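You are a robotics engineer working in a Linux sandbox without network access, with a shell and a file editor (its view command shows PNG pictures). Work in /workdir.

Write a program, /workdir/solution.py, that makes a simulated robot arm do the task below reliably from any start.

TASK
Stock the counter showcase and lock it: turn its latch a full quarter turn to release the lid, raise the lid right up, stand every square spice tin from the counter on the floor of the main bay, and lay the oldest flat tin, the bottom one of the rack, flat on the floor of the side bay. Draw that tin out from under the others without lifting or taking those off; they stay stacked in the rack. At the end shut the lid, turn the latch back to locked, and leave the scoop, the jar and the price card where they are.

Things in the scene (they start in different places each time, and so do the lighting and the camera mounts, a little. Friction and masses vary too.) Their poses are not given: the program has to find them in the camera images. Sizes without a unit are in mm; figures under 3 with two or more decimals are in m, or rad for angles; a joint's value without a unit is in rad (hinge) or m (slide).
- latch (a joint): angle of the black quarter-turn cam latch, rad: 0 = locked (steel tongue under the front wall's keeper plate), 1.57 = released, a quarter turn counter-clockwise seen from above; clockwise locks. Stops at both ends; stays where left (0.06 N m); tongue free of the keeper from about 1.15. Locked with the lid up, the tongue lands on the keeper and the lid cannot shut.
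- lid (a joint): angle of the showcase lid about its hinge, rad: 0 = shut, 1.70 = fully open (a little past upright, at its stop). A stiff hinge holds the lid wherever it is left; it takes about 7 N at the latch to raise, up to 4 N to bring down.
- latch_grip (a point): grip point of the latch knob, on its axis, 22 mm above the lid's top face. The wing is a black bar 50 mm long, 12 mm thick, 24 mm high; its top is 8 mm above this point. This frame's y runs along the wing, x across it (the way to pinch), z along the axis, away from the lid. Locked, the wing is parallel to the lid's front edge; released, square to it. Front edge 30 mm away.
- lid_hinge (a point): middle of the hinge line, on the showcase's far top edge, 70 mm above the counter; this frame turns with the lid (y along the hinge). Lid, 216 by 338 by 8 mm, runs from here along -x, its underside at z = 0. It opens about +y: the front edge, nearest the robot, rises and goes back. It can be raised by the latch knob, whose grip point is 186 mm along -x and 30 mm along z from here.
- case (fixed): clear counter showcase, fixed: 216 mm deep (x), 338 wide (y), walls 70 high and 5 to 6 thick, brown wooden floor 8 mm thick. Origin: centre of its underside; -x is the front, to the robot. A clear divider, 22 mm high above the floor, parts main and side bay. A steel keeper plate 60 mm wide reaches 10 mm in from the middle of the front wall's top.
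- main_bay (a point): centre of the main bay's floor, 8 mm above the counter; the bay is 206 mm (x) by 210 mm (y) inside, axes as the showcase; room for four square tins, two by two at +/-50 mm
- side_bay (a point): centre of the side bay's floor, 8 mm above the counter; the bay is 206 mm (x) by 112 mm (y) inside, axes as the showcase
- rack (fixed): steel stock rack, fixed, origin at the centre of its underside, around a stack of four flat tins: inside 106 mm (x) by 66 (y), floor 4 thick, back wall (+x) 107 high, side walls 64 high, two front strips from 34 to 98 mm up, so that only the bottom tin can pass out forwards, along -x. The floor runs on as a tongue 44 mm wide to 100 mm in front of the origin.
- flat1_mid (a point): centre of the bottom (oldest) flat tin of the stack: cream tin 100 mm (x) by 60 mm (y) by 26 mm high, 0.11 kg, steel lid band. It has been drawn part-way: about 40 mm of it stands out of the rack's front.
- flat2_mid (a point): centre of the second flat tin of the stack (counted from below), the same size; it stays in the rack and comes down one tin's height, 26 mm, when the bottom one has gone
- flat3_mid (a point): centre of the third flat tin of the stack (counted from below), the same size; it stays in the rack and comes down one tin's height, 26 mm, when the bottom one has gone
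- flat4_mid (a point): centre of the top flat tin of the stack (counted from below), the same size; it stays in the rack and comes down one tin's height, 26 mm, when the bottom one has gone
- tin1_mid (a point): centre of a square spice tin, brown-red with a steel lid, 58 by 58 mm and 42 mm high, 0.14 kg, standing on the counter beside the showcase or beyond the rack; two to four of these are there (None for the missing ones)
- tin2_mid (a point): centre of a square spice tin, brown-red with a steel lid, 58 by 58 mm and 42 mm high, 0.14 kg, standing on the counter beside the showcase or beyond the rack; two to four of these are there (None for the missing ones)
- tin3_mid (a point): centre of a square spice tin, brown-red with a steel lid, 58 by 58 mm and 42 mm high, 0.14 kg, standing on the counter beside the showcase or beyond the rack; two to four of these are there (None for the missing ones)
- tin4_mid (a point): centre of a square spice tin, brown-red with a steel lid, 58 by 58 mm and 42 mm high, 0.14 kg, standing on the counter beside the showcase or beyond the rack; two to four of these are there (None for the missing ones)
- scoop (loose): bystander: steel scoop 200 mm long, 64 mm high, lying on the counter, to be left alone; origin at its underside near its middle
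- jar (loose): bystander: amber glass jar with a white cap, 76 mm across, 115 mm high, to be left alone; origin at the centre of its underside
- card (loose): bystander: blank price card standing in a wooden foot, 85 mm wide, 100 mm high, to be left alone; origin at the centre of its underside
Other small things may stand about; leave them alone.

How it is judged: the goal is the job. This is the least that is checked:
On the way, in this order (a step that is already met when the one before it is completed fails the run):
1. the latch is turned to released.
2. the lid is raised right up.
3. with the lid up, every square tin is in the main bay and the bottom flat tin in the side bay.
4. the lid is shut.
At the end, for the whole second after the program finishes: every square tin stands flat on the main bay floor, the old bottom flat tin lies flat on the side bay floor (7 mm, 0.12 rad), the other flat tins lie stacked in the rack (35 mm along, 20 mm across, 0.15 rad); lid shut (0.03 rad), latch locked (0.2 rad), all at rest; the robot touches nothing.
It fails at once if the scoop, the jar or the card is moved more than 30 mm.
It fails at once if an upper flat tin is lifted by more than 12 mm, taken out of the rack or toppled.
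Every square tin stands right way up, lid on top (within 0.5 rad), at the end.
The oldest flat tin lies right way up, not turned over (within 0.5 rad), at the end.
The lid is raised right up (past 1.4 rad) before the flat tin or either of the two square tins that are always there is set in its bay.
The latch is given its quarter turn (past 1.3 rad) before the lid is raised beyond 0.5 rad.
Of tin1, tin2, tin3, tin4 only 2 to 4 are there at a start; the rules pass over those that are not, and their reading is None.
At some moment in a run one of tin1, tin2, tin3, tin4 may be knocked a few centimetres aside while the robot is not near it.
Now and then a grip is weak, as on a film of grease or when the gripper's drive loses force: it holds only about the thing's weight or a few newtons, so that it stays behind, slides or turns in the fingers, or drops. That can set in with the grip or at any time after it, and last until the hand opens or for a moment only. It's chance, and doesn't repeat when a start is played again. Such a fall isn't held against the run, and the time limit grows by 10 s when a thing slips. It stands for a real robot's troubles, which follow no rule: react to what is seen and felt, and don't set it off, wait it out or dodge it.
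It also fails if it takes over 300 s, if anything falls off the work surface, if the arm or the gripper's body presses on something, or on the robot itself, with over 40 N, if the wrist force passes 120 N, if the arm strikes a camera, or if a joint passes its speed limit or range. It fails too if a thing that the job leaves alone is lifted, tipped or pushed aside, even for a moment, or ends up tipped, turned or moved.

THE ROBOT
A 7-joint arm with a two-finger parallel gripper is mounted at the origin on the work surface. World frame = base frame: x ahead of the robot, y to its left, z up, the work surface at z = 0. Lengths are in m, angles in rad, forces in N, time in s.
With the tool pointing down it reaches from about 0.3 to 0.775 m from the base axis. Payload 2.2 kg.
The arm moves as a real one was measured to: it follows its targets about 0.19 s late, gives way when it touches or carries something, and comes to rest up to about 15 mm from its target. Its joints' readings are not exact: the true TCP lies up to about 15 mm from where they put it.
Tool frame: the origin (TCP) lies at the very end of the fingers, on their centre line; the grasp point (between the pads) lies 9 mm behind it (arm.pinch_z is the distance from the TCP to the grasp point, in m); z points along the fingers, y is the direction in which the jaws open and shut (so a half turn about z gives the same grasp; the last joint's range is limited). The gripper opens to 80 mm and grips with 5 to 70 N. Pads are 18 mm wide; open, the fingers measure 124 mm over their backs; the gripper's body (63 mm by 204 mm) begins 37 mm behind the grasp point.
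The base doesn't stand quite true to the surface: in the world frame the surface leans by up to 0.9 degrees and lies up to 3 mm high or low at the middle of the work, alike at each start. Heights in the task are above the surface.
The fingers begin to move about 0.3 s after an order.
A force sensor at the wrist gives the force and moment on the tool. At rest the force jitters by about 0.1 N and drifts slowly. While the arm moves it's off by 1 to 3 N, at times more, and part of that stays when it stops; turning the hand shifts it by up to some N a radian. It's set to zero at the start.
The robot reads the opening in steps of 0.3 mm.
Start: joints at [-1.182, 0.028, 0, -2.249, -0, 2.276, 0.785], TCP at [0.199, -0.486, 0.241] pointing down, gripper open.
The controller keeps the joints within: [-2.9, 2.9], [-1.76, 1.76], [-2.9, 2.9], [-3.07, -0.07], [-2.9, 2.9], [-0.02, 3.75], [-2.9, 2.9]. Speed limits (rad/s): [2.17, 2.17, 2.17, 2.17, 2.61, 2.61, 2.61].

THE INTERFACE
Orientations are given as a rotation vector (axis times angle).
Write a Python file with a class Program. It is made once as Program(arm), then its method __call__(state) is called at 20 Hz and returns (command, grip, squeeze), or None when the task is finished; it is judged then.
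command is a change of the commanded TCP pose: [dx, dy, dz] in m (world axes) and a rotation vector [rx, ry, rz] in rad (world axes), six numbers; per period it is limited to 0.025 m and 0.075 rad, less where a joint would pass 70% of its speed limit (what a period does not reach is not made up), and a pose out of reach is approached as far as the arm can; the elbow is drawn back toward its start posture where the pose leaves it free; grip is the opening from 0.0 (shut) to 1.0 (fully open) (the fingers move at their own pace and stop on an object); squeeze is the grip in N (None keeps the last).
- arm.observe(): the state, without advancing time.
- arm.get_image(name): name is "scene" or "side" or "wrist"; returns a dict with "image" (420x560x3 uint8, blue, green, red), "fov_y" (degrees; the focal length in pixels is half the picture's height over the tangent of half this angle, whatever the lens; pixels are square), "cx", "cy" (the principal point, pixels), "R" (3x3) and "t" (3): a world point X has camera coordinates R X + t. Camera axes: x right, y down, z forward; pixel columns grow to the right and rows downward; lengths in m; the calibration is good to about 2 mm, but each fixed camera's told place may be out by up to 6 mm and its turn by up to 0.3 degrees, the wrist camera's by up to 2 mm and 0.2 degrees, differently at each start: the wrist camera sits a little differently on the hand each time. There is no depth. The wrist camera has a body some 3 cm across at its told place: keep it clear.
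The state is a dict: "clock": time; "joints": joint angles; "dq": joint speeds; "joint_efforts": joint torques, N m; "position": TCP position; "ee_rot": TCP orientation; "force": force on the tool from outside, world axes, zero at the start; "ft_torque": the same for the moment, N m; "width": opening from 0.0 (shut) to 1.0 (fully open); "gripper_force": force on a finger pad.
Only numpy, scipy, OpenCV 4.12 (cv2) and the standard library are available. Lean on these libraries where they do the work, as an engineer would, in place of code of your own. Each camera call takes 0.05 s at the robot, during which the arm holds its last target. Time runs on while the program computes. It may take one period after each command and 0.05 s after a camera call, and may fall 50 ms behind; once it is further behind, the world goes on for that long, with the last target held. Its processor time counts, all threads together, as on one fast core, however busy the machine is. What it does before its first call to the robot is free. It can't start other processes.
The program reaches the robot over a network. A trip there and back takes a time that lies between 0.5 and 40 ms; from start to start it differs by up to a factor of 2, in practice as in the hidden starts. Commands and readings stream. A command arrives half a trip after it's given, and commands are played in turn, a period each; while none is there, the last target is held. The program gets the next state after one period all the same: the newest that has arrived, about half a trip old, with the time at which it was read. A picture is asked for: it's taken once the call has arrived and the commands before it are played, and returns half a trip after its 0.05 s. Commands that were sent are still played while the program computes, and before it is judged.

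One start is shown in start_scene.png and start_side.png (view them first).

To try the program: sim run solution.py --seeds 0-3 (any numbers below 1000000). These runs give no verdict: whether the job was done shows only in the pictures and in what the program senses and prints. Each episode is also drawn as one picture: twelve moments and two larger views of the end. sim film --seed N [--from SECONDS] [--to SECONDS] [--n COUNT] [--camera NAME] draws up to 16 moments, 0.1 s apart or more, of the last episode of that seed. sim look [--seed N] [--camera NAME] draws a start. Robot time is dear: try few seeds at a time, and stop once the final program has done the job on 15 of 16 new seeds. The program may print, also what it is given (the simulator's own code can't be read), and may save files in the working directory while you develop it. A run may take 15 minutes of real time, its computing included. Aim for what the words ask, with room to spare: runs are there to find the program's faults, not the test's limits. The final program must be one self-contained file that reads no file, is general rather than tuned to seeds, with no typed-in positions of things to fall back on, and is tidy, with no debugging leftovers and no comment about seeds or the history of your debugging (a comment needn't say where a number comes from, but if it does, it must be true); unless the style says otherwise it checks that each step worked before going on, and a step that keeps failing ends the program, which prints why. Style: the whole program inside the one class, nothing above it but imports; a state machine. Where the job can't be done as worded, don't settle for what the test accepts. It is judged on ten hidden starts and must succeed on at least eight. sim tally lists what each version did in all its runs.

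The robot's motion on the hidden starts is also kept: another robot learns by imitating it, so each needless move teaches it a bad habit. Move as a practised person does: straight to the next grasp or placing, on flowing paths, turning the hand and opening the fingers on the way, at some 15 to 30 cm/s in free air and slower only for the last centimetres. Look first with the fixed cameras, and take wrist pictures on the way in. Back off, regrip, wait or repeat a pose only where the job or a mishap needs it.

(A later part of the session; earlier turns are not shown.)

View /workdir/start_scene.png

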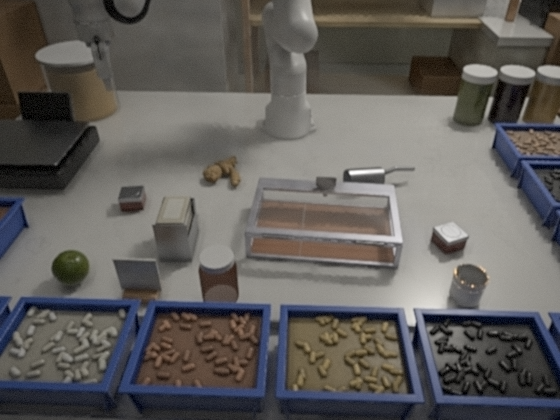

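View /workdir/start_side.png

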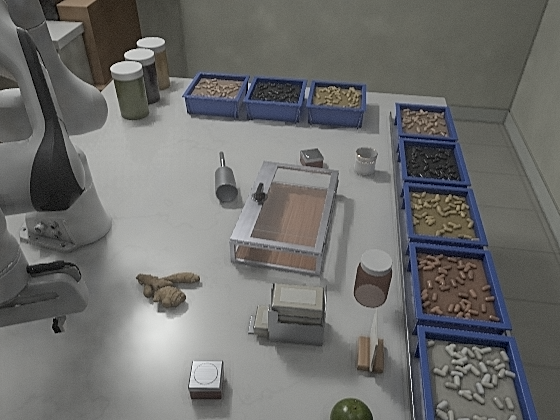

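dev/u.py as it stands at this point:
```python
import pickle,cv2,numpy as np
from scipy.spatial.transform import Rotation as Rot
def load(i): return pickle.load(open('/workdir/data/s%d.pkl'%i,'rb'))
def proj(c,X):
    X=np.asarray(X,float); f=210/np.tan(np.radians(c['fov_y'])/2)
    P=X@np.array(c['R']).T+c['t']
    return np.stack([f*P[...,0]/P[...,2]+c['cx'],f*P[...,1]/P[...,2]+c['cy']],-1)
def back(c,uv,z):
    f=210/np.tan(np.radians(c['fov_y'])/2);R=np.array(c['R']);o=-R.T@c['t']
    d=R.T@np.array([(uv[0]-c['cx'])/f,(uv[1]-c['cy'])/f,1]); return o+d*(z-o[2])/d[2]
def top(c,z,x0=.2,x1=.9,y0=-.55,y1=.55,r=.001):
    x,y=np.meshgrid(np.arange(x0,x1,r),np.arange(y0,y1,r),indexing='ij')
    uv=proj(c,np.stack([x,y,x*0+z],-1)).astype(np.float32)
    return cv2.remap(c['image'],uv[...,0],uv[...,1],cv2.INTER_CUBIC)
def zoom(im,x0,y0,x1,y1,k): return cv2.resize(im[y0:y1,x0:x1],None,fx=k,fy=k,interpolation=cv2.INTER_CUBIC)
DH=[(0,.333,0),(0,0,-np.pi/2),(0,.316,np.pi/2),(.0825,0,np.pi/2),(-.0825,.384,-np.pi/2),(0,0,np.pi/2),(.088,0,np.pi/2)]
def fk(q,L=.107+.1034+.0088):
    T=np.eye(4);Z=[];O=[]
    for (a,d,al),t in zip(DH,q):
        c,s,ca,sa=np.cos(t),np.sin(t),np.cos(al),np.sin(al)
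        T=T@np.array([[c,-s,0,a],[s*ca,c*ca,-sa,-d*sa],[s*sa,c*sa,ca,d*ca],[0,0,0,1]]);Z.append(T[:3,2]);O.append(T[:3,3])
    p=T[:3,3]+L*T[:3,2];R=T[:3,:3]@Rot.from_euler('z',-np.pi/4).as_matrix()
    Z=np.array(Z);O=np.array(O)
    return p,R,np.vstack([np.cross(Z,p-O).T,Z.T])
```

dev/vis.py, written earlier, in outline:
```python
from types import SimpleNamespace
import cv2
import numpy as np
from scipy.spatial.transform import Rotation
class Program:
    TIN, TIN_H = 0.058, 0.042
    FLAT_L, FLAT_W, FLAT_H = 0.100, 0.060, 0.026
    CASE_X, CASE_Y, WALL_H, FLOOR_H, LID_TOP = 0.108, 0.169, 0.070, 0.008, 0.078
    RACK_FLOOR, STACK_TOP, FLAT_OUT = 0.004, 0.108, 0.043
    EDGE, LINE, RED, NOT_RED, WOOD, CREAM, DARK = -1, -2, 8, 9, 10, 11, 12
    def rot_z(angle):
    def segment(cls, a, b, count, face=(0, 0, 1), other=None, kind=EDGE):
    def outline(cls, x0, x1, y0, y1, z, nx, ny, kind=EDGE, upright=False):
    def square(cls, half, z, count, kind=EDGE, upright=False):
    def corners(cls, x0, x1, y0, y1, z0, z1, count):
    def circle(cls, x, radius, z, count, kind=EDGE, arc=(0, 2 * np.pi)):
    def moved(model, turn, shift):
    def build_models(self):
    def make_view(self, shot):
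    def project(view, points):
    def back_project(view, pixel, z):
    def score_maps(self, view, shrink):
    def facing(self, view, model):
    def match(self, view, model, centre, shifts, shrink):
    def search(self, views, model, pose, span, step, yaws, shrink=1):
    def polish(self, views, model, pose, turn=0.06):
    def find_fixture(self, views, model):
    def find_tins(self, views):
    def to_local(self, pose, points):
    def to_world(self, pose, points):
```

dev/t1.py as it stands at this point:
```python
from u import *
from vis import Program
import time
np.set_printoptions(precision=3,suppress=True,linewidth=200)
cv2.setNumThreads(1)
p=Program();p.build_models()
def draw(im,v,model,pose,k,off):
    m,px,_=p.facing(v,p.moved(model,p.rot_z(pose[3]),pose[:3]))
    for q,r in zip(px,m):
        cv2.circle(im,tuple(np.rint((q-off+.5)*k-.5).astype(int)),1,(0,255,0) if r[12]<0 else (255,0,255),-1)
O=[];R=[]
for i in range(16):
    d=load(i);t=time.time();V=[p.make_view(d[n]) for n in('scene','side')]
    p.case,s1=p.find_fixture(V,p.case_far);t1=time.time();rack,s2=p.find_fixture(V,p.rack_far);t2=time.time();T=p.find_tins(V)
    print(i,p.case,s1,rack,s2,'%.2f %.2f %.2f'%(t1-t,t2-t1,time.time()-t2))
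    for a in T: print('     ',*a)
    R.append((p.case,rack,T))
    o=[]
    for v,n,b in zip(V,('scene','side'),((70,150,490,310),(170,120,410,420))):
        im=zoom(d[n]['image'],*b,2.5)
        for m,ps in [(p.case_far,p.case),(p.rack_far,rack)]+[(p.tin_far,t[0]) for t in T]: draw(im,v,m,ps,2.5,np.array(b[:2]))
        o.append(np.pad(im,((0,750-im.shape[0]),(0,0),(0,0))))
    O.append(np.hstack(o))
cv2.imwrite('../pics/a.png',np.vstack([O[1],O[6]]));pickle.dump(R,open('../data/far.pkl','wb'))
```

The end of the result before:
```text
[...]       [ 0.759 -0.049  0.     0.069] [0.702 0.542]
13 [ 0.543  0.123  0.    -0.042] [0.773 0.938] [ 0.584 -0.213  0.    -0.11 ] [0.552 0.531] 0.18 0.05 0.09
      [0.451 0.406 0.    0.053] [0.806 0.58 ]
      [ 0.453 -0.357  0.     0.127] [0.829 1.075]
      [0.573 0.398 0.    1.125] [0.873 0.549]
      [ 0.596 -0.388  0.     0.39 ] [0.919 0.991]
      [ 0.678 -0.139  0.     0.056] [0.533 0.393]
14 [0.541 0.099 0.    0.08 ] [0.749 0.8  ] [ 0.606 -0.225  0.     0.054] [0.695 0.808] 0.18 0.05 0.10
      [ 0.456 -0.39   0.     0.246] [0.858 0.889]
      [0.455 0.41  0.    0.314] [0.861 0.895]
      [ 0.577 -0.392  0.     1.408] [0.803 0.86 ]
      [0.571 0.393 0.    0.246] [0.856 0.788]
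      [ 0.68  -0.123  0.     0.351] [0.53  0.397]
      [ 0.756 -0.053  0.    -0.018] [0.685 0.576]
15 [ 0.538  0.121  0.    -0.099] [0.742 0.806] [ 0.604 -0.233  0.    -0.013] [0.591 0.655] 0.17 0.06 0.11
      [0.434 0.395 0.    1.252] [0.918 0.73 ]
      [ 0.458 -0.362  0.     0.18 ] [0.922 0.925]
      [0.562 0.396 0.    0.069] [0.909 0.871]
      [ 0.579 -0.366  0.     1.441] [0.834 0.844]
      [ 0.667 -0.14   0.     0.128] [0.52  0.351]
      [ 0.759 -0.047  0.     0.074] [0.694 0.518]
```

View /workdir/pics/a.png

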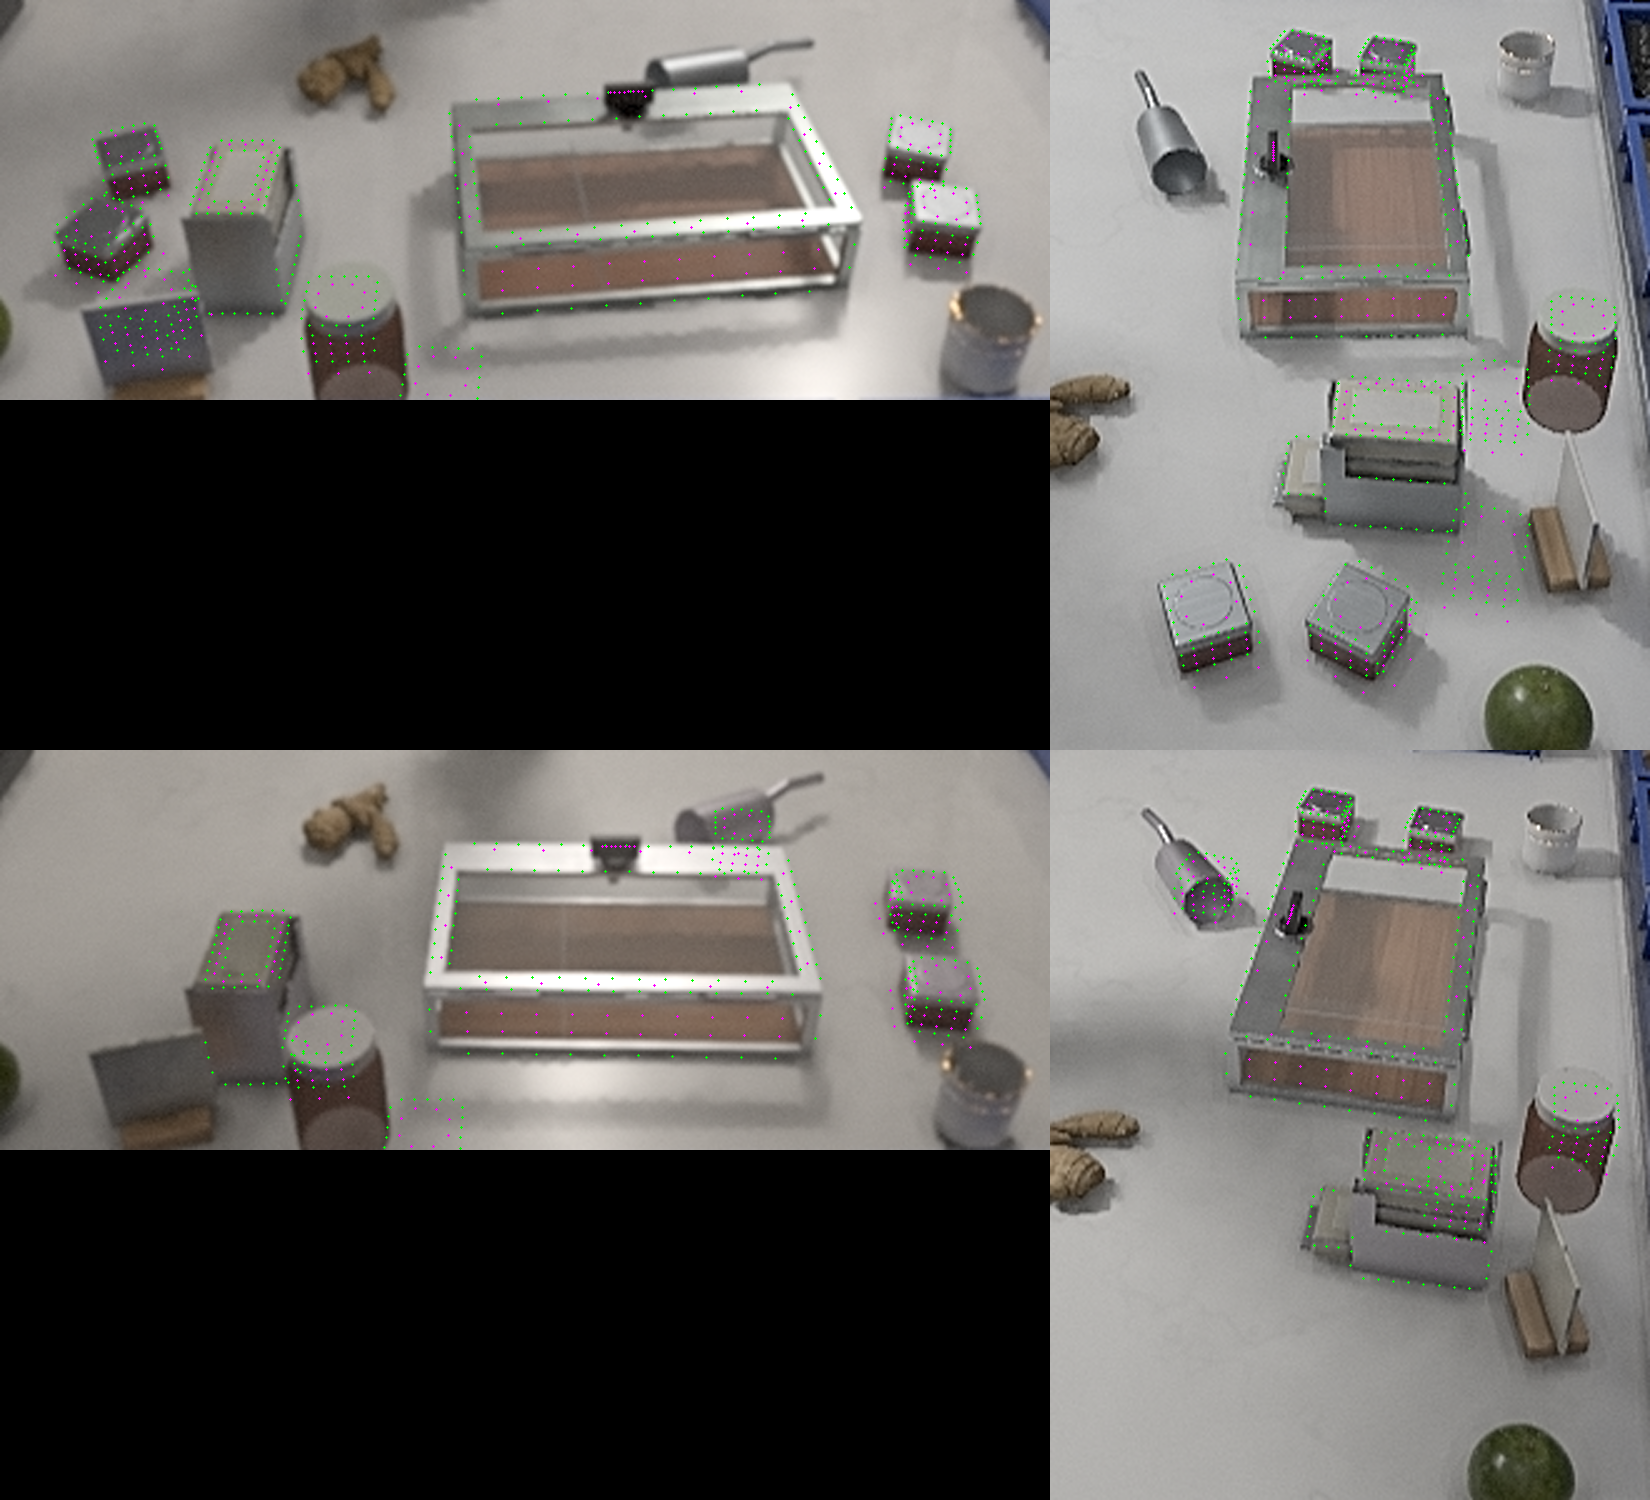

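```bash
cd /workdir/dev; cat >> vis.py <<'E'

    def silhouette(self, view, pose, low, high):
        corners = np.array([[x, y, z] for x in (low[0], high[0]) for y in (low[1], high[1]) for z in (low[2], high[2])])
        return cv2.convexHull(self.project(view, self.to_world(pose, corners)).astype(np.int32))

    def find_bystanders(self, views):
        """Points above the counter that both fixed cameras see as part of some unknown thing."""
        grid = np.mgrid[0.2:0.82:0.01, -0.62:0.62:0.01, 0.02:0.125:0.02]
        points = np.moveaxis(grid, 0, -1)
        taken = np.ones(points.shape[:3], bool)
        known = [(self.case, (-0.118, -0.18, 0), (0.118, 0.18, 0.09)), (self.rack, (-0.11, -0.045, 0), (0, 0.045, 0.04)),
                 (self.rack, (-0.065, -0.045, 0), (0.065, 0.045, 0.12))]
        known += [(tin, (-0.038, -0.038, 0), (0.038, 0.038, 0.05)) for tin in self.tins]
        self.dbg=[]
        for view in views:
            pixels = cv2.GaussianBlur(view.pixels, (0, 0), 0.8)
            slope = np.hypot(cv2.Sobel(pixels[..., 0], -1, 1, 0), cv2.Sobel(pixels[..., 0], -1, 0, 1)) / 8
            thing = ((slope > 0.03) | (np.abs(pixels[..., 1:]).max(2) > 0.1)).astype(np.uint8)
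            for box in known:
                cv2.fillConvexPoly(thing, self.silhouette(view, *box), 0)
            thing = cv2.morphologyEx(thing, cv2.MORPH_CLOSE, cv2.getStructuringElement(cv2.MORPH_ELLIPSE, (25, 25)))
            self.dbg.append(thing)
            u, v = np.moveaxis(np.rint(self.project(view, points)).astype(int), -1, 0)
            taken &= thing[np.clip(v, 0, thing.shape[0] - 1), np.clip(u, 0, thing.shape[1] - 1)] > 0
        return points[np.logical_and.accumulate(taken, axis=2)]
E
cat > t2.py <<'E'
from u import *
from vis import Program
np.set_printoptions(precision=2,suppress=True,linewidth=200)
p=Program();p.build_models()
R=pickle.load(open('../data/far.pkl','rb'));O=[]
m=p.tin_far
for i in range(16):
    d=load(i);V=[p.make_view(d[n]) for n in('scene','side')]
    p.case,p.rack,T=R[i]
    for t,s in T:
        good=abs(t[1])>.34
        print(i,good,t,[np.array([p.search([v],m[m[:,12]==k],t,(.006,.006,0),.003,[0])[1] for v in V]) for k in(-1,8,9)])
    p.tins=[t for t,s in T if abs(t[1])>.34]
    P=p.find_bystanders(V)
    im=top(d['scene'],0,.2,.85,-.62,.62,.0025)
    for x,y,z in P[np.argsort(P[:,2])]:
        cv2.circle(im,(int((y+.62)/.0025),int((x-.2)/.0025)),2,[(255,0,0),(255,255,0),(0,255,0),(0,255,255),(0,0,255),(255,0,255)][int(round(z/.02))-1],-1)
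    O.append(im)
cv2.imwrite('../pics/a.png',np.vstack([np.hstack(O[i:i+3]) for i in range(0,15,3)]))
E
python3 t2.py | sed 's/array//g' | sort -k2,2 -s
```

View /workdir/pics/a.png

```text
1 False [ 0.67 -0.3   0.    1.4 ] [([0.14, 0.22], dtype=float32), ([0.49, 0.  ], dtype=float32), ([1., 1.], dtype=float32)]
1 False [ 0.68 -0.14  0.    0.  ] [([0.37, 0.33], dtype=float32), ([0.88, 0.  ], dtype=float32), ([0.86, 1.  ], dtype=float32)]
1 False [ 0.76 -0.05  0.   -0.06] [([0.6 , 0.37], dtype=float32), ([1. , 0.8], dtype=float32), ([0.82, 0.9 ], dtype=float32)]
2 False [ 0.69 -0.13  0.    0.03] [([0.41, 0.24], dtype=float32), ([0.83, 0.  ], dtype=float32), ([0.75, 1.  ], dtype=float32)]
2 False [ 0.76 -0.06  0.    0.02] [([0.56, 0.39], dtype=float32), ([1.  , 0.65], dtype=float32), ([0.79, 0.97], dtype=float32)]
3 False [ 0.69 -0.16  0.    0.09] [([0.38, 0.16], dtype=float32), ([0.74, 0.  ], dtype=float32), ([0.92, 1.  ], dtype=float32)]
4 False [ 0.67 -0.11  0.    0.07] [([0.32, 0.25], dtype=float32), ([0.7 , 0.01], dtype=float32), ([0.91, 1.  ], dtype=float32)]
4 False [ 0.73 -0.31  0.    0.23] [([0.34, 0.31], dtype=float32), ([0.67, 0.  ], dtype=float32), ([1.  , 0.82], dtype=float32)]
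4 False [ 0.75 -0.04  0.    0.02] [([0.49, 0.37], dtype=float32), ([1.  , 0.81], dtype=float32), ([0.87, 0.89], dtype=float32)]
5 False [0.3 0.2 0.  0.4] [([0.34, 0.48], dtype=float32), ([0.49, 0.8 ], dtype=float32), ([1., 1.], dtype=float32)]
5 False [ 0.68 -0.16  0.    0.09] [([0.39, 0.26], dtype=float32), ([0.69, 0.  ], dtype=float32), ([0.97, 1.  ], dtype=float32)]
6 False [ 0.65 -0.16  0.    0.04] [([0.34, 0.48], dtype=float32), ([0.87, 0.06], dtype=float32), ([0.82, 1.  ], dtype=float32)]
6 False [0.33 0.25 0.   1.44] [([0.47, 0.11], dtype=float32), ([0. , 0.5], dtype=float32), ([1., 1.], dtype=float32)]
6 False [ 0.76 -0.06  0.   -0.  ] [([0.52, 0.37], dtype=float32), ([1.  , 0.88], dtype=float32), ([0.79, 0.88], dtype=float32)]
7 False [ 0.67 -0.13  0.   -0.09] [([0.32, 0.3 ], dtype=float32), ([0.75, 0.  ], dtype=float32), ([0.87, 1.  ], dtype=float32)]
8 False [ 0.68 -0.16  0.   -0.01] [([0.29, 0.21], dtype=float32), ([0.62, 0.  ], dtype=float32), ([0.87, 1.  ], dtype=float32)]
8 False [ 0.76 -0.07  0.    0.16] [([0.56, 0.28], dtype=float32), ([1.  , 0.47], dtype=float32), ([0.82, 0.8 ], dtype=float32)]
9 False [ 0.67 -0.13  0.   -0.02] [([0.42, 0.29], dtype=float32), ([0.91, 0.  ], dtype=float32), ([0.8, 1. ], dtype=float32)]
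10 False [ 0.68 -0.15  0.    0.13] [([0.37, 0.33], dtype=float32), ([0.74, 0.  ], dtype=float32), ([0.92, 1.  ], dtype=float32)]
11 False [ 0.67 -0.17  0.    0.17] [([0.43, 0.22], dtype=float32), ([0.91, 0.  ], dtype=float32), ([0.92, 1.  ], dtype=float32)]
11 False [ 0.76 -0.07  0.    0.  ] [([0.53, 0.34], dtype=float32), ([1.  , 0.78], dtype=float32), ([0.85, 0.89], dtype=float32)]
12 False [ 0.68 -0.14  0.    0.03] [([0.46, 0.22], dtype=float32), ([0.88, 0.  ], dtype=float32), ([0.88, 1.  ], dtype=float32)]
12 False [ 0.76 -0.05  0.    0.07] [([0.56, 0.32], dtype=float32), ([1.  , 0.72], dtype=float32), ([0.82, 0.74], dtype=float32)]
13 False [ 0.68 -0.14  0.    0.06] [([0.35, 0.25], dtype=float32), ([0.78, 0.  ], dtype=float32), ([0.95, 1.  ], dtype=float32)]
14 False [ 0.68 -0.12  0.    0.35] [([0.34, 0.32], dtype=float32), ([0.8 , 0.02], dtype=float32), ([0.91, 1.  ], dtype=float32)]
14 False [ 0.76 -0.05  0.   -0.02] [([0.53, 0.36], dtype=float32), ([1.  , 0.78], dtype=float32), ([0.82, 0.84], dtype=float32)]
15 False [ 0.67 -0.14  0.    0.13] [([0.37, 0.2 ], dtype=float32), ([0.56, 0.  ], dtype=float32), ([0.98, 1.  ], dtype=float32)]
15 False [ 0.76 -0.05  0.    0.07] [([0.56, 0.25], dtype=float32), ([1.  , 0.41], dtype=float32), ([0.82, 0.9 ], dtype=float32)]
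0 True [ 0.45 -0.38  0.   -0.02] [([0.77, 0.87], dtype=float32), ([0.78, 0.6 ], dtype=float32), ([1., 1.], dtype=float32)]
0 True [ 0.59 -0.37  0.    1.46] [([0.75, 0.87], dtype=float32), ([0.77, 0.97], dtype=float32), ([1., 1.], dtype=float32)]
0 True [ 0.56  0.42  0.   -0.14] [([0.63, 0.81], dtype=float32), ([0.48, 1.  ], dtype=float32), ([1., 1.], dtype=float32)]
1 True [0.45 0.41 0.   1.25] [([0.64, 0.67], dtype=float32), ([0.98, 0.56], dtype=float32), ([1., 1.], dtype=float32)]
1 True [ 0.47 -0.37  0.    0.41] [([0.85, 0.88], dtype=float32), ([1., 1.], dtype=float32), ([1., 1.], dtype=float32)]
1 True [ 0.58 -0.36  0.    1.1 ] [([0.69, 0.73], dtype=float32), ([0.94, 0.48], dtype=float32), ([1., 1.], dtype=float32)]
1 True [0.56 0.4  0.   1.34] [([0.91, 0.65], dtype=float32), ([0.61, 0.01], dtype=float32), ([1., 1.], dtype=float32)]
2 True [ 0.45 -0.36  0.   -0.01] [([0.77, 0.84], dtype=float32), ([0.94, 1.  ], dtype=float32), ([1., 1.], dtype=float32)]
2 True [0.45 0.42 0.   0.2 ] [([0.84, 0.72], dtype=float32), ([0.94, 1.  ], dtype=float32), ([1., 1.], dtype=float32)]
2 True [ 0.58 -0.39  0.    0.38] [([0.77, 1.03], dtype=float32), ([1., 1.], dtype=float32), ([1., 1.], dtype=float32)]
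2 True [ 0.57  0.41  0.   -0.08] [([0.75, 0.77], dtype=float32), ([0.75, 1.  ], dtype=float32), ([1., 1.], dtype=float32)]
3 True [ 0.46 -0.37  0.    1.33] [([0.79, 0.87], dtype=float32), ([1. , 0.7], dtype=float32), ([1., 1.], dtype=float32)]
3 True [0.45 0.41 0.   0.2 ] [([0.82, 0.89], dtype=float32), ([0.96, 1.  ], dtype=float32), ([1., 1.], dtype=float32)]
4 True [ 0.44 -0.38  0.    1.36] [([0.7 , 0.76], dtype=float32), ([0.49, 0.3 ], dtype=float32), ([1., 1.], dtype=float32)]
4 True [0.56 0.41 0.   0.43] [([0.77, 0.7 ], dtype=float32), ([0.76, 0.75], dtype=float32), ([1., 1.], dtype=float32)]
4 True [ 0.58 -0.39  0.    0.21] [([0.76, 0.83], dtype=float32), ([0.61, 0.5 ], dtype=float32), ([1., 1.], dtype=float32)]
5 True [ 0.45 -0.36  0.    0.21] [([0.9 , 1.04], dtype=float32), ([1., 1.], dtype=float32), ([1., 1.], dtype=float32)]
5 True [0.44 0.4  0.   1.07] [([0.9, 0.5], dtype=float32), ([1.  , 0.25], dtype=float32), ([1., 1.], dtype=float32)]
5 True [ 0.6  -0.39  0.    1.4 ] [([0.8 , 0.88], dtype=float32), ([1., 1.], dtype=float32), ([1., 1.], dtype=float32)]
5 True [0.57 0.4  0.   0.43] [([0.84, 0.53], dtype=float32), ([0.92, 0.03], dtype=float32), ([1., 1.], dtype=float32)]
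6 True [ 0.45  0.42  0.   -0.09] [([0.58, 0.76], dtype=float32), ([0.65, 0.78], dtype=float32), ([1., 1.], dtype=float32)]
6 True [0.58 0.4  0.   1.4 ] [([0.76, 0.78], dtype=float32), ([0.66, 0.59], dtype=float32), ([1., 1.], dtype=float32)]
7 True [0.42 0.4  0.   1.32] [([0.78, 0.54], dtype=float32), ([0.77, 0.16], dtype=float32), ([1., 1.], dtype=float32)]
7 True [ 0.43 -0.37  0.    0.43] [([0.94, 0.84], dtype=float32), ([1., 1.], dtype=float32), ([1., 1.], dtype=float32)]
7 True [ 0.58 -0.38  0.    1.21] [([0.81, 0.86], dtype=float32), ([0.97, 0.53], dtype=float32), ([1., 1.], dtype=float32)]
8 True [ 0.44 -0.39  0.   -0.11] [([0.68, 0.67], dtype=float32), ([0.52, 0.68], dtype=float32), ([1., 1.], dtype=float32)]
8 True [0.44 0.39 0.   1.43] [([0.74, 0.56], dtype=float32), ([0.48, 0.06], dtype=float32), ([1., 1.], dtype=float32)]
8 True [ 0.59 -0.38  0.    1.12] [([0.8, 0.7], dtype=float32), ([0.59, 0.58], dtype=float32), ([1., 1.], dtype=float32)]
8 True [0.57 0.41 0.   1.26] [([0.75, 0.54], dtype=float32), ([0.75, 0.23], dtype=float32), ([1., 1.], dtype=float32)]
9 True [0.44 0.42 0.   1.23] [([0.69, 0.6 ], dtype=float32), ([1.  , 0.47], dtype=float32), ([1., 1.], dtype=float32)]
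9 True [ 0.6  -0.39  0.    1.35] [([0.75, 0.91], dtype=float32), ([0.97, 0.5 ], dtype=float32), ([1., 1.], dtype=float32)]
9 True [0.55 0.42 0.   0.03] [([0.76, 0.69], dtype=float32), ([0.79, 0.76], dtype=float32), ([1., 1.], dtype=float32)]
10 True [ 0.58 -0.37  0.    1.25] [([0.74, 0.67], dtype=float32), ([0.61, 0.1 ], dtype=float32), ([1., 1.], dtype=float32)]
10 True [0.56 0.41 0.   0.09] [([0.86, 0.8 ], dtype=float32), ([0.61, 0.42], dtype=float32), ([1., 1.], dtype=float32)]
11 True [ 0.44 -0.38  0.    1.26] [([0.73, 0.75], dtype=float32), ([0.96, 0.3 ], dtype=float32), ([1., 1.], dtype=float32)]
11 True [ 0.59 -0.39  0.    1.43] [([0.7 , 0.56], dtype=float32), ([0.96, 0.47], dtype=float32), ([1., 1.], dtype=float32)]
11 True [0.57 0.39 0.   1.29] [([0.82, 0.52], dtype=float32), ([1.  , 0.19], dtype=float32), ([1., 1.], dtype=float32)]
12 True [ 0.44 -0.36  0.    0.27] [([0.77, 0.89], dtype=float32), ([1., 1.], dtype=float32), ([1., 1.], dtype=float32)]
12 True [0.46 0.39 0.   0.17] [([0.76, 0.6 ], dtype=float32), ([0.95, 0.  ], dtype=float32), ([1., 1.], dtype=float32)]
12 True [ 0.58 -0.38  0.    0.11] [([0.73, 0.94], dtype=float32), ([0.7, 1. ], dtype=float32), ([1., 1.], dtype=float32)]
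12 True [0.56 0.42 0.   0.27] [([0.71, 0.72], dtype=float32), ([0.99, 0.39], dtype=float32), ([1., 1.], dtype=float32)]
13 True [0.45 0.41 0.   0.05] [([0.75, 0.57], dtype=float32), ([0.74, 0.01], dtype=float32), ([1., 1.], dtype=float32)]
13 True [ 0.45 -0.36  0.    0.13] [([0.74, 1.07], dtype=float32), ([0.65, 0.99], dtype=float32), ([1., 1.], dtype=float32)]
13 True [0.57 0.4  0.   1.13] [([0.81, 0.56], dtype=float32), ([1.  , 0.05], dtype=float32), ([1., 1.], dtype=float32)]
13 True [ 0.6  -0.39  0.    0.39] [([0.79, 1.  ], dtype=float32), ([1.  , 0.49], dtype=float32), ([1., 1.], dtype=float32)]
14 True [ 0.46 -0.39  0.    0.25] [([0.77, 0.82], dtype=float32), ([1., 1.], dtype=float32), ([1., 1.], dtype=float32)]
14 True [0.46 0.41 0.   0.31] [([0.76, 0.77], dtype=float32), ([0.95, 0.74], dtype=float32), ([1., 1.], dtype=float32)]
14 True [ 0.58 -0.39  0.    1.41] [([0.72, 0.73], dtype=float32), ([0.86, 1.  ], dtype=float32), ([1., 1.], dtype=float32)]
14 True [0.57 0.39 0.   0.25] [([0.76, 0.72], dtype=float32), ([0.97, 0.39], dtype=float32), ([1., 1.], dtype=float32)]
15 True [0.43 0.4  0.   1.25] [([0.85, 0.71], dtype=float32), ([1.  , 0.54], dtype=float32), ([1., 1.], dtype=float32)]
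15 True [ 0.46 -0.36  0.    0.18] [([0.86, 0.87], dtype=float32), ([1., 1.], dtype=float32), ([1., 1.], dtype=float32)]
15 True [0.56 0.4  0.   0.07] [([0.83, 0.89], dtype=float32), ([0.98, 0.51], dtype=float32), ([1., 1.], dtype=float32)]
15 True [ 0.58 -0.37  0.    1.44] [([0.73, 0.73], dtype=float32), ([0.94, 1.  ], dtype=float32), ([1., 1.], dtype=float32)]
```

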